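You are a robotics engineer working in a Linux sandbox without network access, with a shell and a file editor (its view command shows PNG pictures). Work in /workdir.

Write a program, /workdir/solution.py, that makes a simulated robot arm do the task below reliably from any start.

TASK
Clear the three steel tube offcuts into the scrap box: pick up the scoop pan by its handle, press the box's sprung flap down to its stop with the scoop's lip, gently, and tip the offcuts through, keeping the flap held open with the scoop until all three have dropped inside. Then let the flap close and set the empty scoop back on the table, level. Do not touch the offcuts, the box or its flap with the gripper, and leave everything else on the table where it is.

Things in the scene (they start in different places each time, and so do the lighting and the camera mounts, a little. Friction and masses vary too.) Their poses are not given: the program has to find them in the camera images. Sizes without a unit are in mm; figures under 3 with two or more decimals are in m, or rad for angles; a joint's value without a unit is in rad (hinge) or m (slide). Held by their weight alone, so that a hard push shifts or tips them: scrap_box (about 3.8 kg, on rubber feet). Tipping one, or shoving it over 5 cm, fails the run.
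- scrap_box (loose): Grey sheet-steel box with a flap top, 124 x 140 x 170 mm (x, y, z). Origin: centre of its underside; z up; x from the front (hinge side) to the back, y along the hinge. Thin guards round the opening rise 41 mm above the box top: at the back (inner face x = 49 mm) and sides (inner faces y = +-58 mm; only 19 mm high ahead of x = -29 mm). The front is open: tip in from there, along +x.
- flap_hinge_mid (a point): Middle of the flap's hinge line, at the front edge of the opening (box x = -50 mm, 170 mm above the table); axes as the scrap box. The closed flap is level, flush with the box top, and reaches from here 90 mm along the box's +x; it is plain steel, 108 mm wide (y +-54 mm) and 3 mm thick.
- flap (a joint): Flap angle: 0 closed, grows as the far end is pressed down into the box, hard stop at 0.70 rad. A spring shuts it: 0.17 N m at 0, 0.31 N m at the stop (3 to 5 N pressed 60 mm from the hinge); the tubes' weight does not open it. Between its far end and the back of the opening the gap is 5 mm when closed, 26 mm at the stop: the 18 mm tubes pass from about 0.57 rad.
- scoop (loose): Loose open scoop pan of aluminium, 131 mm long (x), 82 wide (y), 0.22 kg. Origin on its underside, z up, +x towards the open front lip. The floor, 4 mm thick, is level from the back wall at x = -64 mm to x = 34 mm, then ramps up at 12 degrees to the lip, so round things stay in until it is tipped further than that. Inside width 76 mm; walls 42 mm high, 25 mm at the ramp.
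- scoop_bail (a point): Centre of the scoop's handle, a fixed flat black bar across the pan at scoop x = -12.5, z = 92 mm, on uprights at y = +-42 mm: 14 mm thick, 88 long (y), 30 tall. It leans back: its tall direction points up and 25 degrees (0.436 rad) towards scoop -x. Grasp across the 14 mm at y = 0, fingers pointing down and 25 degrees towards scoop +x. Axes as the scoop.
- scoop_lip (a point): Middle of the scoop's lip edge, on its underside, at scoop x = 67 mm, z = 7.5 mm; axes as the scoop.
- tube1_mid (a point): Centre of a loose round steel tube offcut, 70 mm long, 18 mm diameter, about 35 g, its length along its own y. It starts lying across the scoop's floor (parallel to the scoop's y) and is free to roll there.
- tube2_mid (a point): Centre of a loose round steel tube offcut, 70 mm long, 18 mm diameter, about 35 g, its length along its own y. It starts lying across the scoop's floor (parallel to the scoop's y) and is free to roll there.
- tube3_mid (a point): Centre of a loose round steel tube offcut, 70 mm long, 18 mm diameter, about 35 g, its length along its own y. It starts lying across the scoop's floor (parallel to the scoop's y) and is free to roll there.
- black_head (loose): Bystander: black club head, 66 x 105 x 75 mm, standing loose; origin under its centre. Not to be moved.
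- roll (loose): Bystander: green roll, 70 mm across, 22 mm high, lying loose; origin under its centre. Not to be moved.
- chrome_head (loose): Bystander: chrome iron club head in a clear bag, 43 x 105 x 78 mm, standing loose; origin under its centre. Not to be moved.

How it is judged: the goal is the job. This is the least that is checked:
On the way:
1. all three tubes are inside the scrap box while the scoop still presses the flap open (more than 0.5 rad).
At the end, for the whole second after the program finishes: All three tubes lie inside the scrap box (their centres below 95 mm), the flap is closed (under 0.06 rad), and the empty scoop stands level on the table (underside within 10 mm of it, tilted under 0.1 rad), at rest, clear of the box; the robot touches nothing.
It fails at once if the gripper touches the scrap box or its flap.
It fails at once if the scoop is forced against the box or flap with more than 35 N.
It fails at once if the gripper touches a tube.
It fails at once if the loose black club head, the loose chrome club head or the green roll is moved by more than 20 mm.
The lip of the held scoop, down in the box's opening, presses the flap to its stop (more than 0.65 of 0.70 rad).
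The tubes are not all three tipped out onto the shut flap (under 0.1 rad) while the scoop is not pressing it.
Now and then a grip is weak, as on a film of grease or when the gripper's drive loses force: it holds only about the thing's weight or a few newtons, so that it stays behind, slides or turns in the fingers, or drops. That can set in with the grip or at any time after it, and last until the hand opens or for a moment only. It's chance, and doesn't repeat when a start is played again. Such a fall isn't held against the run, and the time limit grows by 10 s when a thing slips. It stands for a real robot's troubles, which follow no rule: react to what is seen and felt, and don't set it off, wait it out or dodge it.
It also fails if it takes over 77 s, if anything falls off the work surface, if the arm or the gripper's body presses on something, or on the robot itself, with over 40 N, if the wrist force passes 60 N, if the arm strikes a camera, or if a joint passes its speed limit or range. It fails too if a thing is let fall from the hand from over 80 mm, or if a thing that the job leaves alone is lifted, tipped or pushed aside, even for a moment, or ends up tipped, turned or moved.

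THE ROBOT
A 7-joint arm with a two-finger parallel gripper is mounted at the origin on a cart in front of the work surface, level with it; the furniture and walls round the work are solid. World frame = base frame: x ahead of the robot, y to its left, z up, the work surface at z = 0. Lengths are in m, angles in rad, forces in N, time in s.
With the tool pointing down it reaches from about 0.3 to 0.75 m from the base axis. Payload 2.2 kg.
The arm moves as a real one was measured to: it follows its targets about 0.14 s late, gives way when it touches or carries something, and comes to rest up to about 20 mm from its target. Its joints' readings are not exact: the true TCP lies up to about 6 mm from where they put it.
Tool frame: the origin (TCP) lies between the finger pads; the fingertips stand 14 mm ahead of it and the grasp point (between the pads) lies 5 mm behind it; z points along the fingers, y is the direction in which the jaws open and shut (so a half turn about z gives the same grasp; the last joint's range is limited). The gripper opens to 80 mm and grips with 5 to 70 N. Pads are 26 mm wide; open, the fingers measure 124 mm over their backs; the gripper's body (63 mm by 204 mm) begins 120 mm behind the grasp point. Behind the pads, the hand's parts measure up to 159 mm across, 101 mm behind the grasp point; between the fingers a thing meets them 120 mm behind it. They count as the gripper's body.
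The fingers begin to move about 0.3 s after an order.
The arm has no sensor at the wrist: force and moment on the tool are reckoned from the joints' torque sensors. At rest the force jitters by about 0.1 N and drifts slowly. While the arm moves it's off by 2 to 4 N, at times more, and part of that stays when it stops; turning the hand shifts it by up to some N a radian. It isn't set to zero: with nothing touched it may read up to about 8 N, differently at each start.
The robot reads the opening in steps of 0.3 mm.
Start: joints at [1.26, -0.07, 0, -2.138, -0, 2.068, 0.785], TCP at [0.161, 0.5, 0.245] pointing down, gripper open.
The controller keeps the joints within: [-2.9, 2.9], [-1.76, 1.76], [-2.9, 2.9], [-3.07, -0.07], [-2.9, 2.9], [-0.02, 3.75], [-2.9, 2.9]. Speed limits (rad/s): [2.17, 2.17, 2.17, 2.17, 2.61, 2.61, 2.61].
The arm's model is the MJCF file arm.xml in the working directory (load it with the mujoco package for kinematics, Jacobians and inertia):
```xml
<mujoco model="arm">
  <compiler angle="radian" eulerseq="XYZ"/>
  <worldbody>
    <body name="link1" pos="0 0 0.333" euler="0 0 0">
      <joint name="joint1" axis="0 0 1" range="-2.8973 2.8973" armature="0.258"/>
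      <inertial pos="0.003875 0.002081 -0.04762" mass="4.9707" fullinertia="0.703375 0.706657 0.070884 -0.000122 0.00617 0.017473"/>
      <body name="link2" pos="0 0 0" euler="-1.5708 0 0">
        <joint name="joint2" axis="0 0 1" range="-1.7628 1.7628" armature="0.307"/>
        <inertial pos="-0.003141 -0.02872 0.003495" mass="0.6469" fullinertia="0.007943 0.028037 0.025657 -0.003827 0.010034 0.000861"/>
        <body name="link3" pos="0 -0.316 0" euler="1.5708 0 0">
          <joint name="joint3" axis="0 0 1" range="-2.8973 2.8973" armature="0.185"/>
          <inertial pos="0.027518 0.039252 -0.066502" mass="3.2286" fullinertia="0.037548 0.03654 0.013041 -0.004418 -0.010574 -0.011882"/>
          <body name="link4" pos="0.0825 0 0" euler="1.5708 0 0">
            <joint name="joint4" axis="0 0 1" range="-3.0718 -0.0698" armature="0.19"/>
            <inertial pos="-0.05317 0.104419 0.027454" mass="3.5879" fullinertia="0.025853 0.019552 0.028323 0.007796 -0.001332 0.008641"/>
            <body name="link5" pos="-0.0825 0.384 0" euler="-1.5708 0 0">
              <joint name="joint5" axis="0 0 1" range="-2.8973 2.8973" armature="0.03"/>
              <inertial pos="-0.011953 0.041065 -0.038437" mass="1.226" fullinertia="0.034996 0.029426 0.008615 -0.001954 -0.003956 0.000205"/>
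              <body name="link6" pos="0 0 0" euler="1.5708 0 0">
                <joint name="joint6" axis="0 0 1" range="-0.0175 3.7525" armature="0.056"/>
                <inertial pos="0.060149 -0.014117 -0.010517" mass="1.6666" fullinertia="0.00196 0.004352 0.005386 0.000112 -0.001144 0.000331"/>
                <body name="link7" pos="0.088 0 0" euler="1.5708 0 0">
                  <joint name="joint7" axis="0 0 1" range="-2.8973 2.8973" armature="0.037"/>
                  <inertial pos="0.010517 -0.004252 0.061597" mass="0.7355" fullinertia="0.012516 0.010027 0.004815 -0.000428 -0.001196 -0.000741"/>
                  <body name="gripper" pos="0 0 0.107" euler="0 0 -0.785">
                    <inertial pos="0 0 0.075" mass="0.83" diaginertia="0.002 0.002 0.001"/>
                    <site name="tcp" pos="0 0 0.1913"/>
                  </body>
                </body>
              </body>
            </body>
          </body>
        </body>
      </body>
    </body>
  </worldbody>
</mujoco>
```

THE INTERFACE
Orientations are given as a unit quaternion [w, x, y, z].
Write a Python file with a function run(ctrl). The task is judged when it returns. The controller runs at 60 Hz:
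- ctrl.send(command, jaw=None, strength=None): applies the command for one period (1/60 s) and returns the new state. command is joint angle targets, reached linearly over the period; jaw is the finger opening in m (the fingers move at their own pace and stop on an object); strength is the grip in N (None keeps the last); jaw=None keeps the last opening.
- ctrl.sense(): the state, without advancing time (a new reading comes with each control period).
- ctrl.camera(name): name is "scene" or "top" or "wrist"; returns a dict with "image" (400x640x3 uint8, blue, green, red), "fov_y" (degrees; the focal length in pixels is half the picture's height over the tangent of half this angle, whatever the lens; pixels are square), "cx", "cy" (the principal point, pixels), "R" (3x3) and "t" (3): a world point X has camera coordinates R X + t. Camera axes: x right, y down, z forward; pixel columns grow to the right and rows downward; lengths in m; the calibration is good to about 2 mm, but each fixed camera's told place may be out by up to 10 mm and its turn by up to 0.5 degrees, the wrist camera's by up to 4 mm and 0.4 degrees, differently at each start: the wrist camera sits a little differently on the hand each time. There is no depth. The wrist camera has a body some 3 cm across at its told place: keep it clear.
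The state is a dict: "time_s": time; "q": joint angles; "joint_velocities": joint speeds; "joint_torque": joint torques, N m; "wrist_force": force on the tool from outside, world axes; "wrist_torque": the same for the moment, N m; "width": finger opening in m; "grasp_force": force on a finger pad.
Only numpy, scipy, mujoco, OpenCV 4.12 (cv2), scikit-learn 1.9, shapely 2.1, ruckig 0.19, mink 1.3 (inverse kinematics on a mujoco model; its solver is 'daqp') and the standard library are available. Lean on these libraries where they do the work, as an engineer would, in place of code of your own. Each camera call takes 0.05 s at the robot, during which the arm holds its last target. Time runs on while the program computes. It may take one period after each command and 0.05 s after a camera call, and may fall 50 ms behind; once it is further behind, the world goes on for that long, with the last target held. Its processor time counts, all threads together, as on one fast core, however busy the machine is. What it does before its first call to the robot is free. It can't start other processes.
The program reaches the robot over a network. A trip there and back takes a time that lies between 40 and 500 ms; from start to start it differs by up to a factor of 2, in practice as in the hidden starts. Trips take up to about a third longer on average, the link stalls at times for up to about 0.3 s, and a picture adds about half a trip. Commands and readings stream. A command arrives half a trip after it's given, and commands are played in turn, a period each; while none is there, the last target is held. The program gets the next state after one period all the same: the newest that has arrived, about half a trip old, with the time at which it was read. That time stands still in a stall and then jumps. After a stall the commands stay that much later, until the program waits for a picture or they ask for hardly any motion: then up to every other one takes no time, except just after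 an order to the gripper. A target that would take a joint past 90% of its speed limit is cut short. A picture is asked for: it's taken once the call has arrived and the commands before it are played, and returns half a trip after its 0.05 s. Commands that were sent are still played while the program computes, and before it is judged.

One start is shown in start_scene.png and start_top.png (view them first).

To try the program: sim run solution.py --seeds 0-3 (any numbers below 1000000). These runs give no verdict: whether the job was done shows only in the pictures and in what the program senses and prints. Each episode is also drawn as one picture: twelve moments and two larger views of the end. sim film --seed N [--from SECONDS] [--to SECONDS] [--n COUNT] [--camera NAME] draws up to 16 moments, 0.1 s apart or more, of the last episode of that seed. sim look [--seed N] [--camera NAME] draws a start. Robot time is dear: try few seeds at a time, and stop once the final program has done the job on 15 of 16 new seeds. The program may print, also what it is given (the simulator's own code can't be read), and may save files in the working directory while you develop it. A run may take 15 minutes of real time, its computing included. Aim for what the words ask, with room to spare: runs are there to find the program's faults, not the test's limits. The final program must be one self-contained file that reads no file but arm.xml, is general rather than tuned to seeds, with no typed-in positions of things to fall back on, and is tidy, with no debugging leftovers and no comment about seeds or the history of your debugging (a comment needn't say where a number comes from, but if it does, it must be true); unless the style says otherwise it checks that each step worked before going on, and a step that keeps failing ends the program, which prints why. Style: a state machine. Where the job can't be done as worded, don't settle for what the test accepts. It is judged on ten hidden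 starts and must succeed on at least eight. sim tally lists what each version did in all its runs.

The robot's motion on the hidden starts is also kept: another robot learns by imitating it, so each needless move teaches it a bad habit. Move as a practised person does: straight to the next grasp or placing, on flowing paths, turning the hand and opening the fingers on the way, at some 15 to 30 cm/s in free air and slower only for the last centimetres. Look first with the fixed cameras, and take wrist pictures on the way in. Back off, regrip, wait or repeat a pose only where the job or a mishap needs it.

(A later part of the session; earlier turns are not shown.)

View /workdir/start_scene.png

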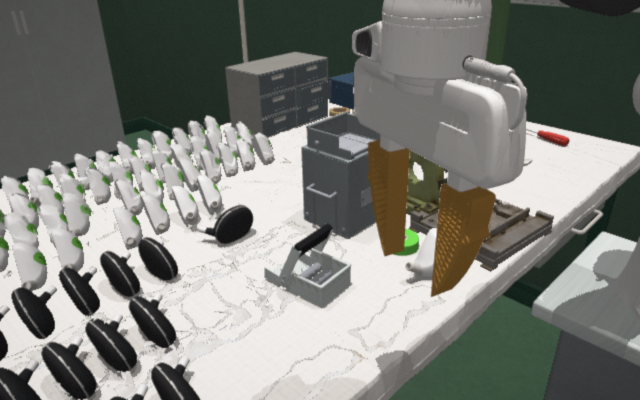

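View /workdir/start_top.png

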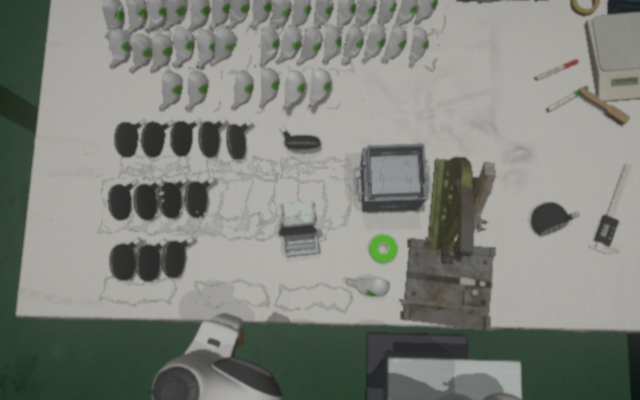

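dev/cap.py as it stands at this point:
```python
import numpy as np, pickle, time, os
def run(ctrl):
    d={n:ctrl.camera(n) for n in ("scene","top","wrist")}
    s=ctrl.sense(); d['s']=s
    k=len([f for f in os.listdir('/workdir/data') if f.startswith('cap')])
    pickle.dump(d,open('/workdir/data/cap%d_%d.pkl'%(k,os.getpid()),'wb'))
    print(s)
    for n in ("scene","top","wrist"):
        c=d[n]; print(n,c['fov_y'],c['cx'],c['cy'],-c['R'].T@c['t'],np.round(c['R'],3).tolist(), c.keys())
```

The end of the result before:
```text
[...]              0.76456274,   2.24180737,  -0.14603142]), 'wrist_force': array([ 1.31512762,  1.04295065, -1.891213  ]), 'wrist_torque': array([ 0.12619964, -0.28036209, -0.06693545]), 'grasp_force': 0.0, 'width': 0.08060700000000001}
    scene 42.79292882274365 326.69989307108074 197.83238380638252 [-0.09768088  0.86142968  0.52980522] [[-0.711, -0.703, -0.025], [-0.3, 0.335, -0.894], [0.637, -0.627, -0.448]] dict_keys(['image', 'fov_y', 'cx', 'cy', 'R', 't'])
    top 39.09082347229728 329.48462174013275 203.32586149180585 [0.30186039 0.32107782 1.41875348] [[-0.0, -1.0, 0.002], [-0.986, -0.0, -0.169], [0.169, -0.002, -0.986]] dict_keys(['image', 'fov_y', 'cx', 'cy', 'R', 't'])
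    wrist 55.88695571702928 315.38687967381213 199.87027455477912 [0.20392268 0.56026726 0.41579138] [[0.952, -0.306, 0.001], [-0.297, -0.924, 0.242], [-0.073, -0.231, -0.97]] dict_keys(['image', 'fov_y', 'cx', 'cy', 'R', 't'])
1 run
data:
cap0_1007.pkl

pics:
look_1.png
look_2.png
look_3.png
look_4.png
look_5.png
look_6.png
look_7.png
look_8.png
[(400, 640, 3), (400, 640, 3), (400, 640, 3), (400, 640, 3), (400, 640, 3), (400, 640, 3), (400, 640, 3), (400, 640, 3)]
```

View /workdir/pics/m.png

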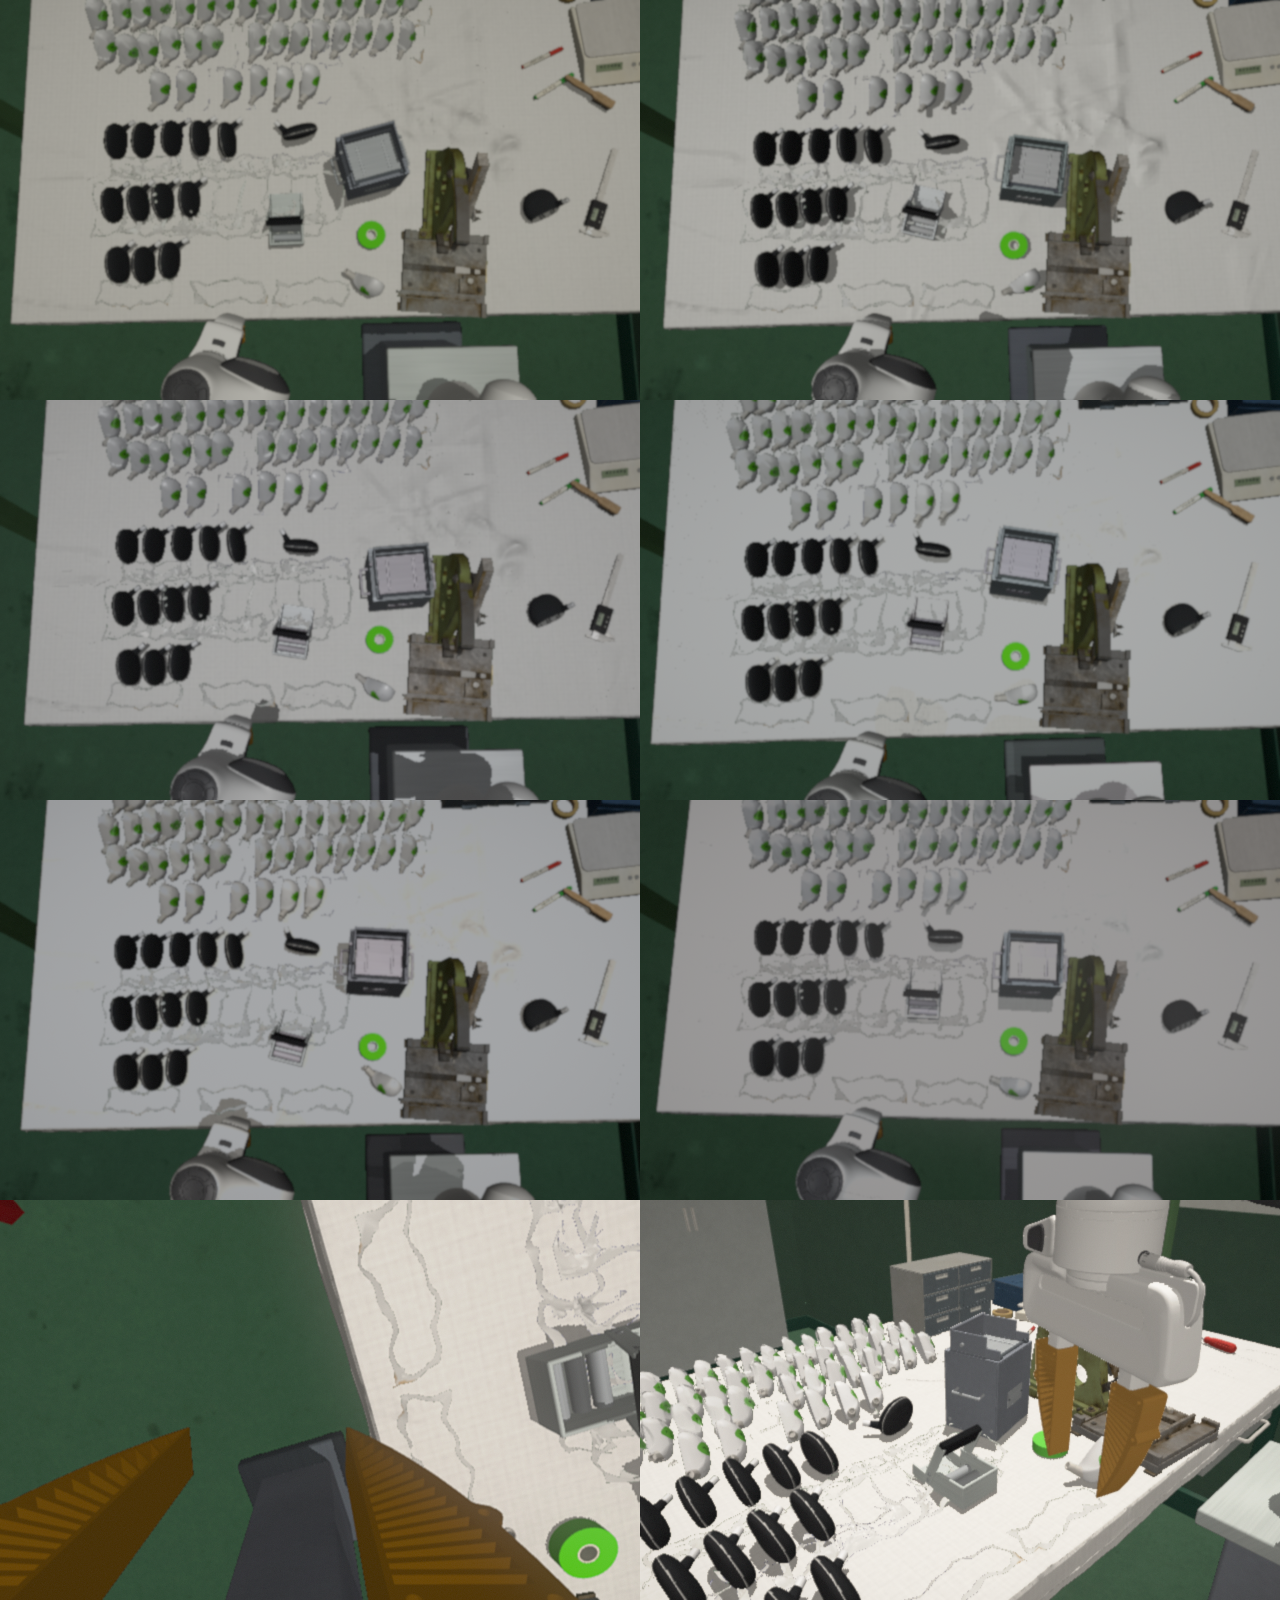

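```bash
cd /workdir; sed -i 's/^    print(s)/    print(k,os.getpid(),s["time_s"]);return/' dev/cap.py; for s in 1 2 3 4 5 6 7; do sim run dev/cap.py --seeds $s-$s | tail -2|head -1; done; ls data
cat > dev/zoom.py <<'E'
import pickle,glob,cv2,numpy as np
fs=sorted(glob.glob('data/cap*'))
rows=[]
for f in fs[:3]:
    d=pickle.load(open(f,'rb'))
    a=cv2.resize(d['top']['image'][115:275,255:455],None,fx=4,fy=4,interpolation=cv2.INTER_CUBIC)
    b=cv2.resize(d['scene']['image'][100:313,230:430],(600,640),interpolation=cv2.INTER_CUBIC)
    rows.append(np.hstack([a,b]))
cv2.imwrite('pics/m.png',np.vstack(rows))
E
python dev/zoom.py
```

View /workdir/pics/m.png

```text
    1 1044 0.4333
    2 1058 0.575
    3 1072 0.4
    4 1086 0.4333
    5 1100 0.4
    6 1114 0.3917
    7 1128 0.475
cap0_1007.pkl
cap1_1044.pkl
cap2_1058.pkl
cap3_1072.pkl
cap4_1086.pkl
cap5_1100.pkl
cap6_1114.pkl
cap7_1128.pkl
```

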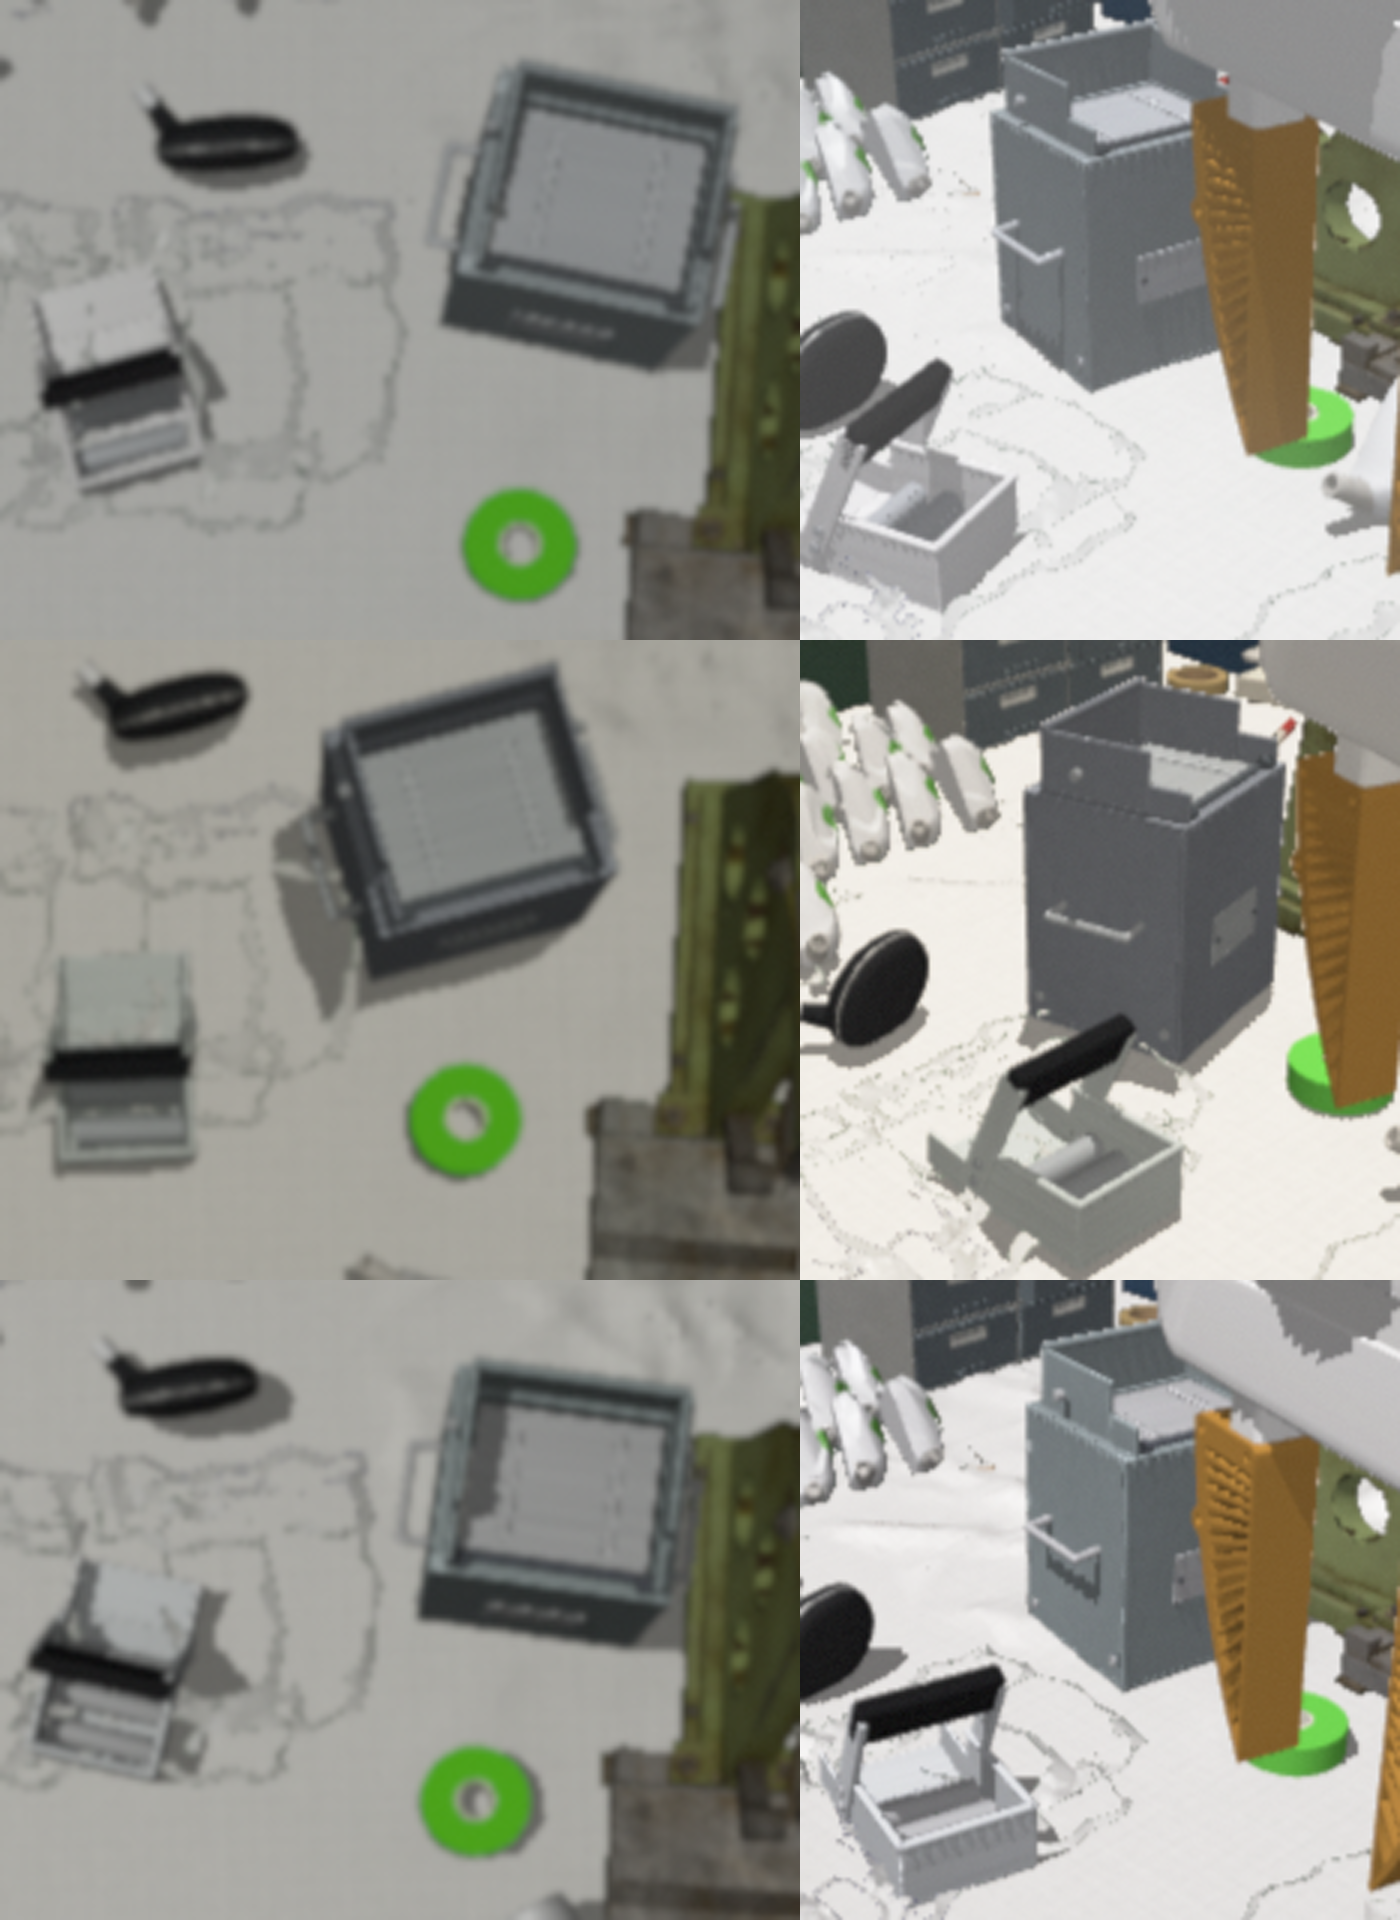

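```bash
cd /workdir; cat > dev/reach.py <<'E'
import numpy as np, mujoco, pickle,glob,cv2
from scipy.optimize import minimize
from scipy.spatial.transform import Rotation as Ro
m=mujoco.MjModel.from_xml_path('arm.xml'); d=mujoco.MjData(m)
def fk(q):
    d.qpos[:]=q; mujoco.mj_kinematics(m,d); return d.site_xpos[0].copy(), d.site_xmat[0].reshape(3,3).copy()
for f in sorted(glob.glob('data/cap*')):
    D=pickle.load(open(f,'rb')); p,R=fk(D['s']['q']); c=D['wrist']
    print(R.T@(-c['R'].T@c['t']-p)*1000, np.round(Ro.from_matrix(R.T@c['R'].T).as_euler('zxy',degrees=True),1), c['fov_y'])
    c=D['top']; g=cv2.GaussianBlur(c['image'],(0,0),8)
def tool(bx,by,yaw,th,dd):
    Rb=Ro.from_euler('z',yaw).as_matrix(); Rs=Rb@Ro.from_euler('y',th).as_matrix()
    lip=np.array([bx,by,0])+Rb@np.array([-.05+dd*np.cos(.7),0,.17-dd*np.sin(.7)])
    h=lip+Rs@np.array([-.0795,0,.0845]); a=.436
    z=np.array([np.sin(a),0,-np.cos(a)]); y=np.array([np.cos(a),0,np.sin(a)])
    Rt=Rs@np.c_[np.cross(y,z),y,z]
    return h+Rt[:,2]*.0,Rt
for bx,by in((.56,.17),(.58,.19),(.6,.2),(.62,.2)):
  for yaw in(-.25,0,.25):
    out=[]
    for th in (42,46,50,54,58):
        p,R=tool(bx,by,yaw,np.radians(th),.055)
        def con(q):
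            a,b=fk(q); return np.r_[a-p,Ro.from_matrix(b@R.T).as_rotvec()]
        q0=np.array([.3,.5,0,-1.2,0,1.3,-.5])
        r=minimize(lambda q:((q-q0)**2).sum()*.1+q[2]**2*.3,q0,constraints={'type':'eq','fun':con},bounds=m.jnt_range,method='SLSQP')
        out.append('%5.2f/%4.1f'%(r.x[3],np.abs(con(r.x)).max()*1000))
    print(bx,by,yaw,out,np.round(r.x,2))
E
python dev/reach.py
```

```text
[  71.08589917   22.81472168 -171.23867804] [ 90.   -0.1 -14. ] 55.88695571702928
[  71.08727617   22.81774409 -171.2351844 ] [ 90.   -0.1 -14. ] 55.88695571702928
[  71.09028733   22.81389597 -171.23210183] [ 90.   -0.1 -14. ] 55.88695571702928
[  71.08877787   22.81634762 -171.23678909] [ 90.   -0.1 -14. ] 55.88695571702928
[  71.08590621   22.81340908 -171.23516614] [ 90.   -0.1 -14. ] 55.88695571702928
[  71.09077588   22.81616916 -171.23126837] [ 90.   -0.1 -14. ] 55.88695571702928
[  71.08786192   22.81223669 -171.23808348] [ 90.   -0.1 -14. ] 55.88695571702928
[  71.08556429   22.8110988  -171.23203941] [ 90.   -0.1 -14. ] 55.88695571702928
0.56 0.17 -0.25 ['-1.59/ 0.0', '-1.45/ 0.0', '-1.30/ 0.0', '-1.12/ 0.0', '-0.89/ 0.0'] [ 0.15  0.79  0.01 -0.89  0.23  1.15 -0.34]
0.56 0.17 0 ['-1.55/ 0.0', '-1.39/ 0.0', '-1.21/ 0.0', '-0.98/ 0.0', '-0.47/ 0.8'] [ 0.16  1.02  0.2  -0.47 -0.    0.93 -0.48]
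0.56 0.17 0.25 ['-1.53/ 0.0', '-1.36/ 0.0', '-1.17/ 0.0', '-0.91/ 0.0', '-0.47/ 6.6'] [ 0.27  1.02  0.03 -0.47 -0.    0.91 -0.73]
0.58 0.19 -0.25 ['-1.46/ 0.0', '-1.31/ 0.0', '-1.13/ 0.0', '-0.89/ 0.0', '-0.47/ 4.3'] [ 0.07  1.04  0.36 -0.47 -0.    0.99 -0.21]
0.58 0.19 0 ['-1.41/ 0.0', '-1.23/ 0.0', '-1.01/ 0.0', '-0.57/ 0.0', '-0.47/32.5'] [ 0.14  1.02  0.22 -0.47 -0.    0.96 -0.48]
0.58 0.19 0.25 ['-1.39/ 0.0', '-1.20/ 0.0', '-0.94/ 0.0', '-0.47/ 5.5', '-0.47/42.9'] [ 0.25  1.01  0.08 -0.47 -0.    0.95 -0.72]
0.6 0.2 -0.25 ['-1.33/ 0.0', '-1.16/ 0.0', '-0.93/ 0.0', '-0.47/ 5.3', '-0.47/35.2'] [ 0.07  1.04  0.33 -0.47  0.    1.   -0.26]
0.6 0.2 0 ['-1.28/ 0.0', '-1.06/ 0.0', '-0.71/ 0.0', '-0.47/18.2', '-0.47/29.7'] [ 0.16  1.04  0.21 -0.47  0.    0.98 -0.49]
0.6 0.2 0.25 ['-1.25/ 0.0', '-1.01/ 0.0', '-0.47/ 0.6', '-0.47/33.8', '-0.47/42.0'] [ 0.25  1.04  0.09 -0.47 -0.    0.96 -0.71]
0.62 0.2 -0.25 ['-1.20/ 0.0', '-0.98/ 0.0', '-0.52/ 0.0', '-0.47/25.9', '-0.47/75.0'] [ 0.1   1.06  0.29 -0.47  0.    1.   -0.31]
0.62 0.2 0 ['-1.14/ 0.0', '-0.85/ 0.0', '-0.47/16.2', '-0.47/42.0', '-0.47/63.4'] [ 0.12  1.03  0.22 -0.47  0.    1.   -0.49]
0.62 0.2 0.25 ['-1.11/ 0.0', '-0.77/ 0.0', '-0.47/22.9', '-0.47/34.9', '-0.47/50.4'] [ 0.25  1.03  0.08 -0.47  0.    0.97 -0.72]
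```

```bash
cd /workdir; cat > dev/vis.py <<'E'
import cv2
import numpy as np
from scipy.spatial.transform import Rotation


def pose(p=(0, 0, 0), R=None):
    T = np.eye(4)
    T[:3, 3] = p
    if R is not None:
        T[:3, :3] = R
    return T


def rot(axis, angle):
    return Rotation.from_euler(axis, angle).as_matrix()


def flat_pose(x, y, yaw):
    return pose((x, y, 0), rot("z", yaw))


def apply(T, P):
    return np.asarray(P) @ T[:3, :3].T + T[:3, 3]


def inv(T):
    return pose(-T[:3, :3].T @ T[:3, 3], T[:3, :3].T)


def yaw_of(T):
    return np.arctan2(-T[0, 1], T[1, 1])


class View:
    def __init__(self, shot):
        self.image = shot["image"]
        h = self.image.shape[0]
        self.f = h / 2 / np.tan(np.radians(shot["fov_y"]) / 2)
        self.c = np.array([shot["cx"], shot["cy"]])
        self.T = pose(shot["t"], shot["R"])
        self.eye = inv(self.T)[:3, 3]
        self.grey = cv2.cvtColor(self.image, cv2.COLOR_BGR2GRAY).astype(np.float32)

    def project(self, P):
        X = apply(self.T, P)
        return X[..., :2] / np.maximum(X[..., 2:], 1e-3) * self.f + self.c

    def on_plane(self, uv, z):
        uv = np.atleast_2d(uv)
        d = np.c_[(uv - self.c) / self.f, np.ones(len(uv))] @ self.T[:3, :3]
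        return self.eye + d * ((z - self.eye[2]) / d[:, 2:])
E
cat > dev/t1.py <<'E'
import sys; sys.path.insert(0,'dev')
from vis import *
import pickle,glob,time
RES=.003
def find_box(top):
    xs=np.arange(.2,.9,RES); ys=np.arange(-.5,.7,RES)
    X,Y=np.meshgrid(xs,ys,indexing='ij')
    uv=top.project(np.dstack([X,Y,np.full_like(X,.17)])).astype(np.float32)
    im=cv2.remap(top.grey,uv[...,0],uv[...,1],cv2.INTER_LINEAR,borderMode=cv2.BORDER_REPLICATE)
    g=np.arange(-32,33)*RES; U,V=np.meshgrid(g,g,indexing='ij')
    best=[]
    for yaw in np.radians(np.arange(-44,45,4)):
        a=np.cos(yaw)*U+np.sin(yaw)*V; b=-np.sin(yaw)*U+np.cos(yaw)*V
        t=np.ones_like(U); t[(a>-.085)&(a<.062)&(abs(b)<.07)]=.3; t[(a>-.05)&(a<.04)&(abs(b)<.054)]=.85
        r=cv2.matchTemplate(im,t.astype(np.float32),cv2.TM_CCOEFF_NORMED)
        i,j=np.unravel_index(r.argmax(),r.shape); best.append((r.max(),xs[i+32],ys[j+32],yaw))
    return max(best)
for f in sorted(glob.glob('data/cap*')):
    D=pickle.load(open(f,'rb')); t=time.time()
    print(np.round(find_box(View(D['top'])),3),time.time()-t)
E
python dev/t1.py
```

```text
[ 0.615  0.611  0.151 -0.209] 0.03717374801635742
[0.768 0.587 0.214 0.209] 0.033452749252319336
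[ 0.618  0.584  0.154 -0.14 ] 0.0333867073059082
[0.648 0.569 0.148 0.07 ] 0.032792091369628906
[ 0.697  0.614  0.172 -0.14 ] 0.0321955680847168
[ 0.751  0.611  0.19  -0.07 ] 0.032648324966430664
[0.655 0.599 0.157 0.   ] 0.03274106979370117
[ 0.782  0.605  0.196 -0.14 ] 0.033080339431762695
```

```bash
cd /workdir; cat >> dev/vis.py <<'E'


class Shape:
    """A rigid thing made of blocks, with points sampled along the blocks' edges."""

    def __init__(self, blocks, step=0.005):
        self.frames = np.array([inv(T) for T, _ in blocks])
        self.halves = np.array([h for _, h in blocks])
        points, tangents, owner = [], [], []
        for n, (T, half) in enumerate(blocks):
            for k in range(3):
                count = int(2 * half[k] / step)
                if count < 2:
                    continue
                for a in (-1, 1):
                    for b in (-1, 1):
                        P = np.tile(np.roll([0.0, a, b], k) * half, (count, 1))
                        P[:, k] = ((np.arange(count) + 0.5) / count * 2 - 1) * half[k]
                        points.append(apply(T, P))
                        tangents.append(np.tile(T[:3, k], (count, 1)))
                        owner.append(np.full(count, n))
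        self.points, self.tangents, self.owner = map(np.concatenate, (points, tangents, owner))

    def hides(self, eye, P):
        """Which of the points P the blocks hide from the eye (both in the shape's frame)."""
        R, t = self.frames[:, :3, :3], self.frames[:, :3, 3]
        o = (R @ eye + t)[:, :, None]
        d = R @ (P - eye).T
        d[np.abs(d) < 1e-9] = 1e-9
        h = self.halves[:, :, None] - 1e-4
        a, b = (-h - o) / d, (h - o) / d
        near, far = np.minimum(a, b).max(1), np.maximum(a, b).min(1)
        return ((near < far) & (near < 1)).any(0)


def block(x, y, z):
    lo, hi = np.array([x, y, z]).T / 1000
    return pose((lo + hi) / 2), np.abs(hi - lo) / 2


def leaning(centre, size, pitch):
    return pose(np.array(centre) / 1000, rot("y", pitch)), np.array(size) / 2000
E
cat > dev/models.py <<'E'
from vis import *
LEAN=0.436
BOX = Shape([block((-62, 62), (-70, 70), (0, 170)), block((-50, 40), (-54, 54), (168, 170.3)),
             block((49, 51), (-60, 60), (170, 211))]
            + [block((-29, 49), (s * 58, s * 60), (170, 211)) for s in (-1, 1)]
            + [block((-50, -29), (s * 58, s * 60), (170, 189)) for s in (-1, 1)])
SCOOP = Shape([leaning((-12.5, 0, 92), (14, 88, 30), -LEAN), block((-64, -61), (-41, 41), (0, 42)),
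               leaning((50.1, 0, 5.7), (33.8, 76, 4), -0.21)]
              + [block((-61, 34), (s * 38, s * 41), (0, 42)) for s in (-1, 1)]
              + [block((34, 67), (s * 38, s * 41), (4, 25)) for s in (-1, 1)])
def draw(view,items,k=3,crop=True):
    im=cv2.resize(view.image,None,fx=k,fy=k,interpolation=cv2.INTER_CUBIC); al=[]
    for sh,T in items:
        P=sh.points[~sh.hides(apply(inv(T),view.eye),sh.points)]
        uv=(view.project(apply(T,P))+.5)*k-.5; al.append(uv)
        for u in uv: cv2.circle(im,tuple(np.round(u).astype(int).tolist()),1,(0,0,255),-1)
    if crop:
        al=np.vstack(al); lo=np.maximum(al.min(0)-40,0).astype(int); hi=(al.max(0)+40).astype(int)
        im=im[lo[1]:hi[1],lo[0]:hi[0]]
    return im
def tile(ims,n,size):
    out=[]
    for i in ims:
        s=min(size[0]/i.shape[1],size[1]/i.shape[0]); j=cv2.resize(i,None,fx=s,fy=s,interpolation=cv2.INTER_AREA)
        c=np.zeros((size[1],size[0],3),np.uint8); c[:j.shape[0],:j.shape[1]]=j[:size[1],:size[0]]; out.append(c)
    while len(out)%n: out.append(out[0]*0)
    return np.vstack([np.hstack(out[i:i+n]) for i in range(0,len(out),n)])
E
cat > dev/t2.py <<'E'
exec(open('dev/t1.py').read().split('for f in sorted')[0])
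from models import *
ims=[]
for f in sorted(glob.glob('data/cap*'))[:4]:
    D=pickle.load(open(f,'rb')); top=View(D['top']); sc=View(D['scene'])
    b=find_box(top)
    m=(top.grey<.3*np.median(top.grey)).astype(np.uint8)
    n,lab=cv2.connectedComponents(m)
    for i in range(1,n):
        v,u=np.nonzero(lab==i)
        if not 100<len(u)<800: continue
        P=top.on_plane(np.c_[u,v],.092)[:,:2]; c=P.mean(0); w,E=np.linalg.eigh(np.cov(P.T)); s=np.sqrt(12*w)
        if s[0]<.034 and .075<s[1]<.1:
            yaw=np.arctan(E[1,0]/E[0,0]); print(f,c,s,yaw); S=flat_pose(*c,yaw)@pose((.0125,0,0))
            if c[0]<.55: S0=S
    for v in(top,sc): ims.append(draw(v,[(BOX,flat_pose(*b[1:])),(SCOOP,S0)],4))
cv2.imwrite('pics/m.png',tile(ims,4,(480,600)))
E
python dev/t2.py
```

View /workdir/pics/m.png

```text
data/cap0_1007.pkl [0.66658316 0.53472876] [0.03182735 0.07772531] -1.482724929726199
data/cap0_1007.pkl [0.66088165 0.36331922] [0.03278887 0.07982207] -0.05678278600835521
data/cap0_1007.pkl [0.51510806 0.43050842] [0.01507962 0.0784488 ] 0.25389508099923597
data/cap1_1044.pkl [0.65212975 0.54757616] [0.03134636 0.0778959 ] -1.5150209405697177
data/cap1_1044.pkl [0.66724199 0.38269275] [0.03369217 0.07888125] 0.1490633386349988
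data/cap1_1044.pkl [0.45060885 0.41388915] [0.01724892 0.0783403 ] 0.016835227911267004
data/cap2_1058.pkl [0.66940699 0.53851558] [0.03213237 0.07852137] -1.4816639877220932
data/cap2_1058.pkl [0.67343921 0.372152  ] [0.03254386 0.08136292] -0.021139148088223866
data/cap2_1058.pkl [0.49740523 0.42982129] [0.01702395 0.07991534] -0.28406523198466316
data/cap3_1072.pkl [0.65971753 0.52770205] [0.03251878 0.07832587] -1.489209843492163
data/cap3_1072.pkl [0.66132474 0.37628782] [0.0154196  0.08207418] -0.1662821220326697
data/cap3_1072.pkl [0.4371388  0.39747954] [0.01601277 0.07867986] -0.18694018282253072
```

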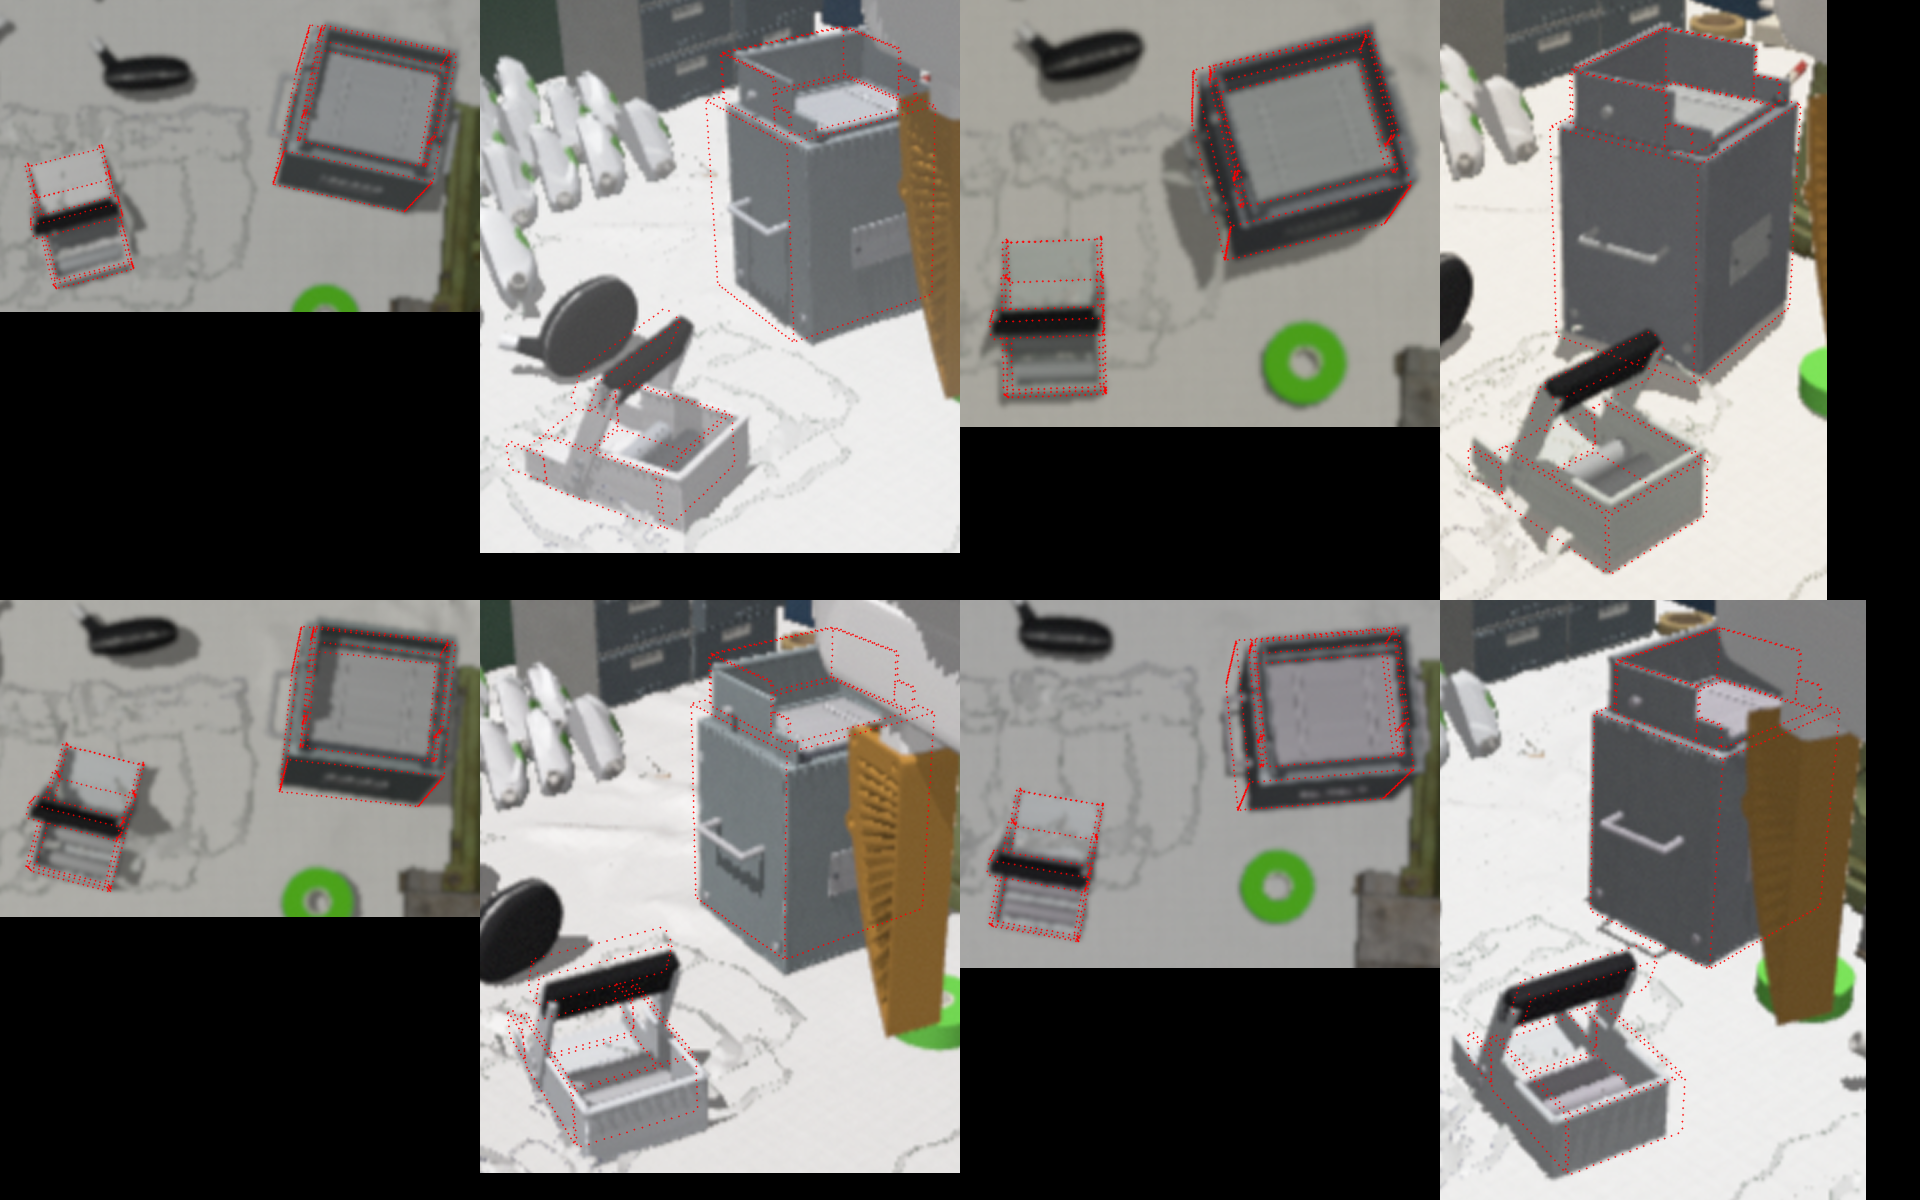

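```bash
cd /workdir; cat > dev/probe.py <<'E'
import sys,pickle
exec(open('/workdir/dev/vis.py').read())
import mujoco
m=mujoco.MjModel.from_xml_path('arm.xml'); d=mujoco.MjData(m)
def fk(q):
    d.qpos[:]=q; mujoco.mj_kinematics(m,d); return pose(d.site_xpos[0],d.site_xmat[0].reshape(3,3))
def ik(T,q):
    q=q.copy(); J=np.zeros((6,7))
    for i in range(3):
        F=fk(q); mujoco.mj_comPos(m,d); mujoco.mj_jacSite(m,d,J[:3],J[3:],0)
        e=np.r_[T[:3,3]-F[:3,3],Rotation.from_matrix(T[:3,:3]@F[:3,:3].T).as_rotvec()]
        P=J.T@np.linalg.inv(J@J.T+1e-5*np.eye(6)); n=np.zeros(7); n[2]=-.02*q[2]
        q+=P@e+n-P@J@n
    return q
a=.436; z=np.array([np.sin(a),0,-np.cos(a)]); y=np.array([np.cos(a),0,np.sin(a)])
G=pose(np.array([-.0125,0,.092])+.003*z,np.c_[np.cross(y,z),y,z])
def run(ctrl):
    log=[];shots=[]
    st={'q':ctrl.sense()['q'].copy()}; st['T']=fk(st['q'])
    def send(jaw=None,strength=None):
        s=ctrl.send(st['q'],jaw,strength); log.append((st['q'].copy(),s))
    def move(T,t,jaw=None):
        A=st['T']; w=Rotation.from_matrix(T[:3,:3]@A[:3,:3].T).as_rotvec(); n=int(t*60)
        for i in range(1,n+1):
            u=i/n; s=u**3*(10-15*u+6*u*u)
            st['q']=ik(pose(A[:3,3]+s*(T[:3,3]-A[:3,3]),Rotation.from_rotvec(s*w).as_matrix()@A[:3,:3]),st['q']); send(jaw)
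        st['T']=T
    def wait(t,jaw=None,strength=None):
        for i in range(int(t*60)): send(jaw,strength)
    def shot(n):
        c=ctrl.camera('wrist'); s=ctrl.sense(); shots.append((n,c,s,ctrl.camera('scene'),ctrl.camera('top')))
        F=fk(s['q']); print(n,np.round((F[:3,3]-st['T'][:3,3])*1000,1),np.round(Rotation.from_matrix(F[:3,:3]@st['T'][:3,:3].T).as_rotvec(),3),np.round(s['wrist_force'],1),np.round(s['wrist_torque'],2),s['width'],s['grasp_force'])
    S=flat_pose(.4506,.4139,.017)@pose((.0125,0,0)); B=flat_pose(.587,.214,.209)
    move(S@G@pose((0,0,-.07)),2,.055); wait(.6); shot('hover')
    move(S@G,1); wait(.6); shot('at')
    wait(1.2,0,60); shot('grip')
    move(pose((0,0,.2))@S@G,1.6); wait(.6); shot('up')
    move(B@pose((-.15,0,.21))@G,1.8); wait(.6); shot('front')
    move(B@pose((-.075,0,.20))@G,1.); wait(.6); shot('over')
    pickle.dump((log,shots),open('/workdir/data/probe.pkl','wb'))
E
sim run dev/probe.py --seeds 1-1
python - <<'E'
import pickle,cv2,numpy as np
log,sh=pickle.load(open('data/probe.pkl','rb'))
ims=[cv2.resize(s[1]['image'],None,fx=1.5,fy=1.5,interpolation=cv2.INTER_CUBIC) for s in sh]
cv2.imwrite('pics/m.png',np.vstack([np.hstack(ims[i:i+2]) for i in (0,2,4)]))
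E
```

View /workdir/pics/m.png

```text
seed 1: ran (15.72 s)
  peaks (forces smoothed over 0.04 s; joint_speed as a share of its limit): {'wrist_N': 5.18, 'joint_speed': 0.29}
  printed:
    hover [-2.3 -2.7 -0.9] [-0.004  0.012 -0.016] [-1.5  0.2  0.9] [0.06 0.78 0.11] 0.054999000000000006 0.0
    at [-4.2 -6.2 -2.1] [-0.013  0.014  0.004] [-1.8 -0.3 -0.1] [-0.04  0.82  0.15] 0.054999000000000006 0.0
    grip [ 0.2 -4.1  1.8] [-0.009  0.006  0.005] [-2.8 -0.8  2.1] [-0.19  0.33  0.15] 0.011640000000000001 59.97005224227905
    up [  3.4  -2.7 -14.3] [-0.008 -0.006 -0.008] [-1.5 -0.  -3.2] [0.05 1.28 0.1 ] 0.011640000000000001 59.983946084976196
    front [  0.5  -2.  -13. ] [-0.024  0.027 -0.01 ] [ 1.  -0.3 -3. ] [-0.13  1.15 -0.09] 0.011640000000000001 59.98363494873047
    over [ -7.1  -4.8 -14. ] [-0.016  0.02  -0.008] [-0.4  0.7 -2. ] [-0.09  1.19  0.04] 0.011640000000000001 59.98359739780426
seed 1 drawn, picture: /workdir/pics/film_9_1.png
1 run
```

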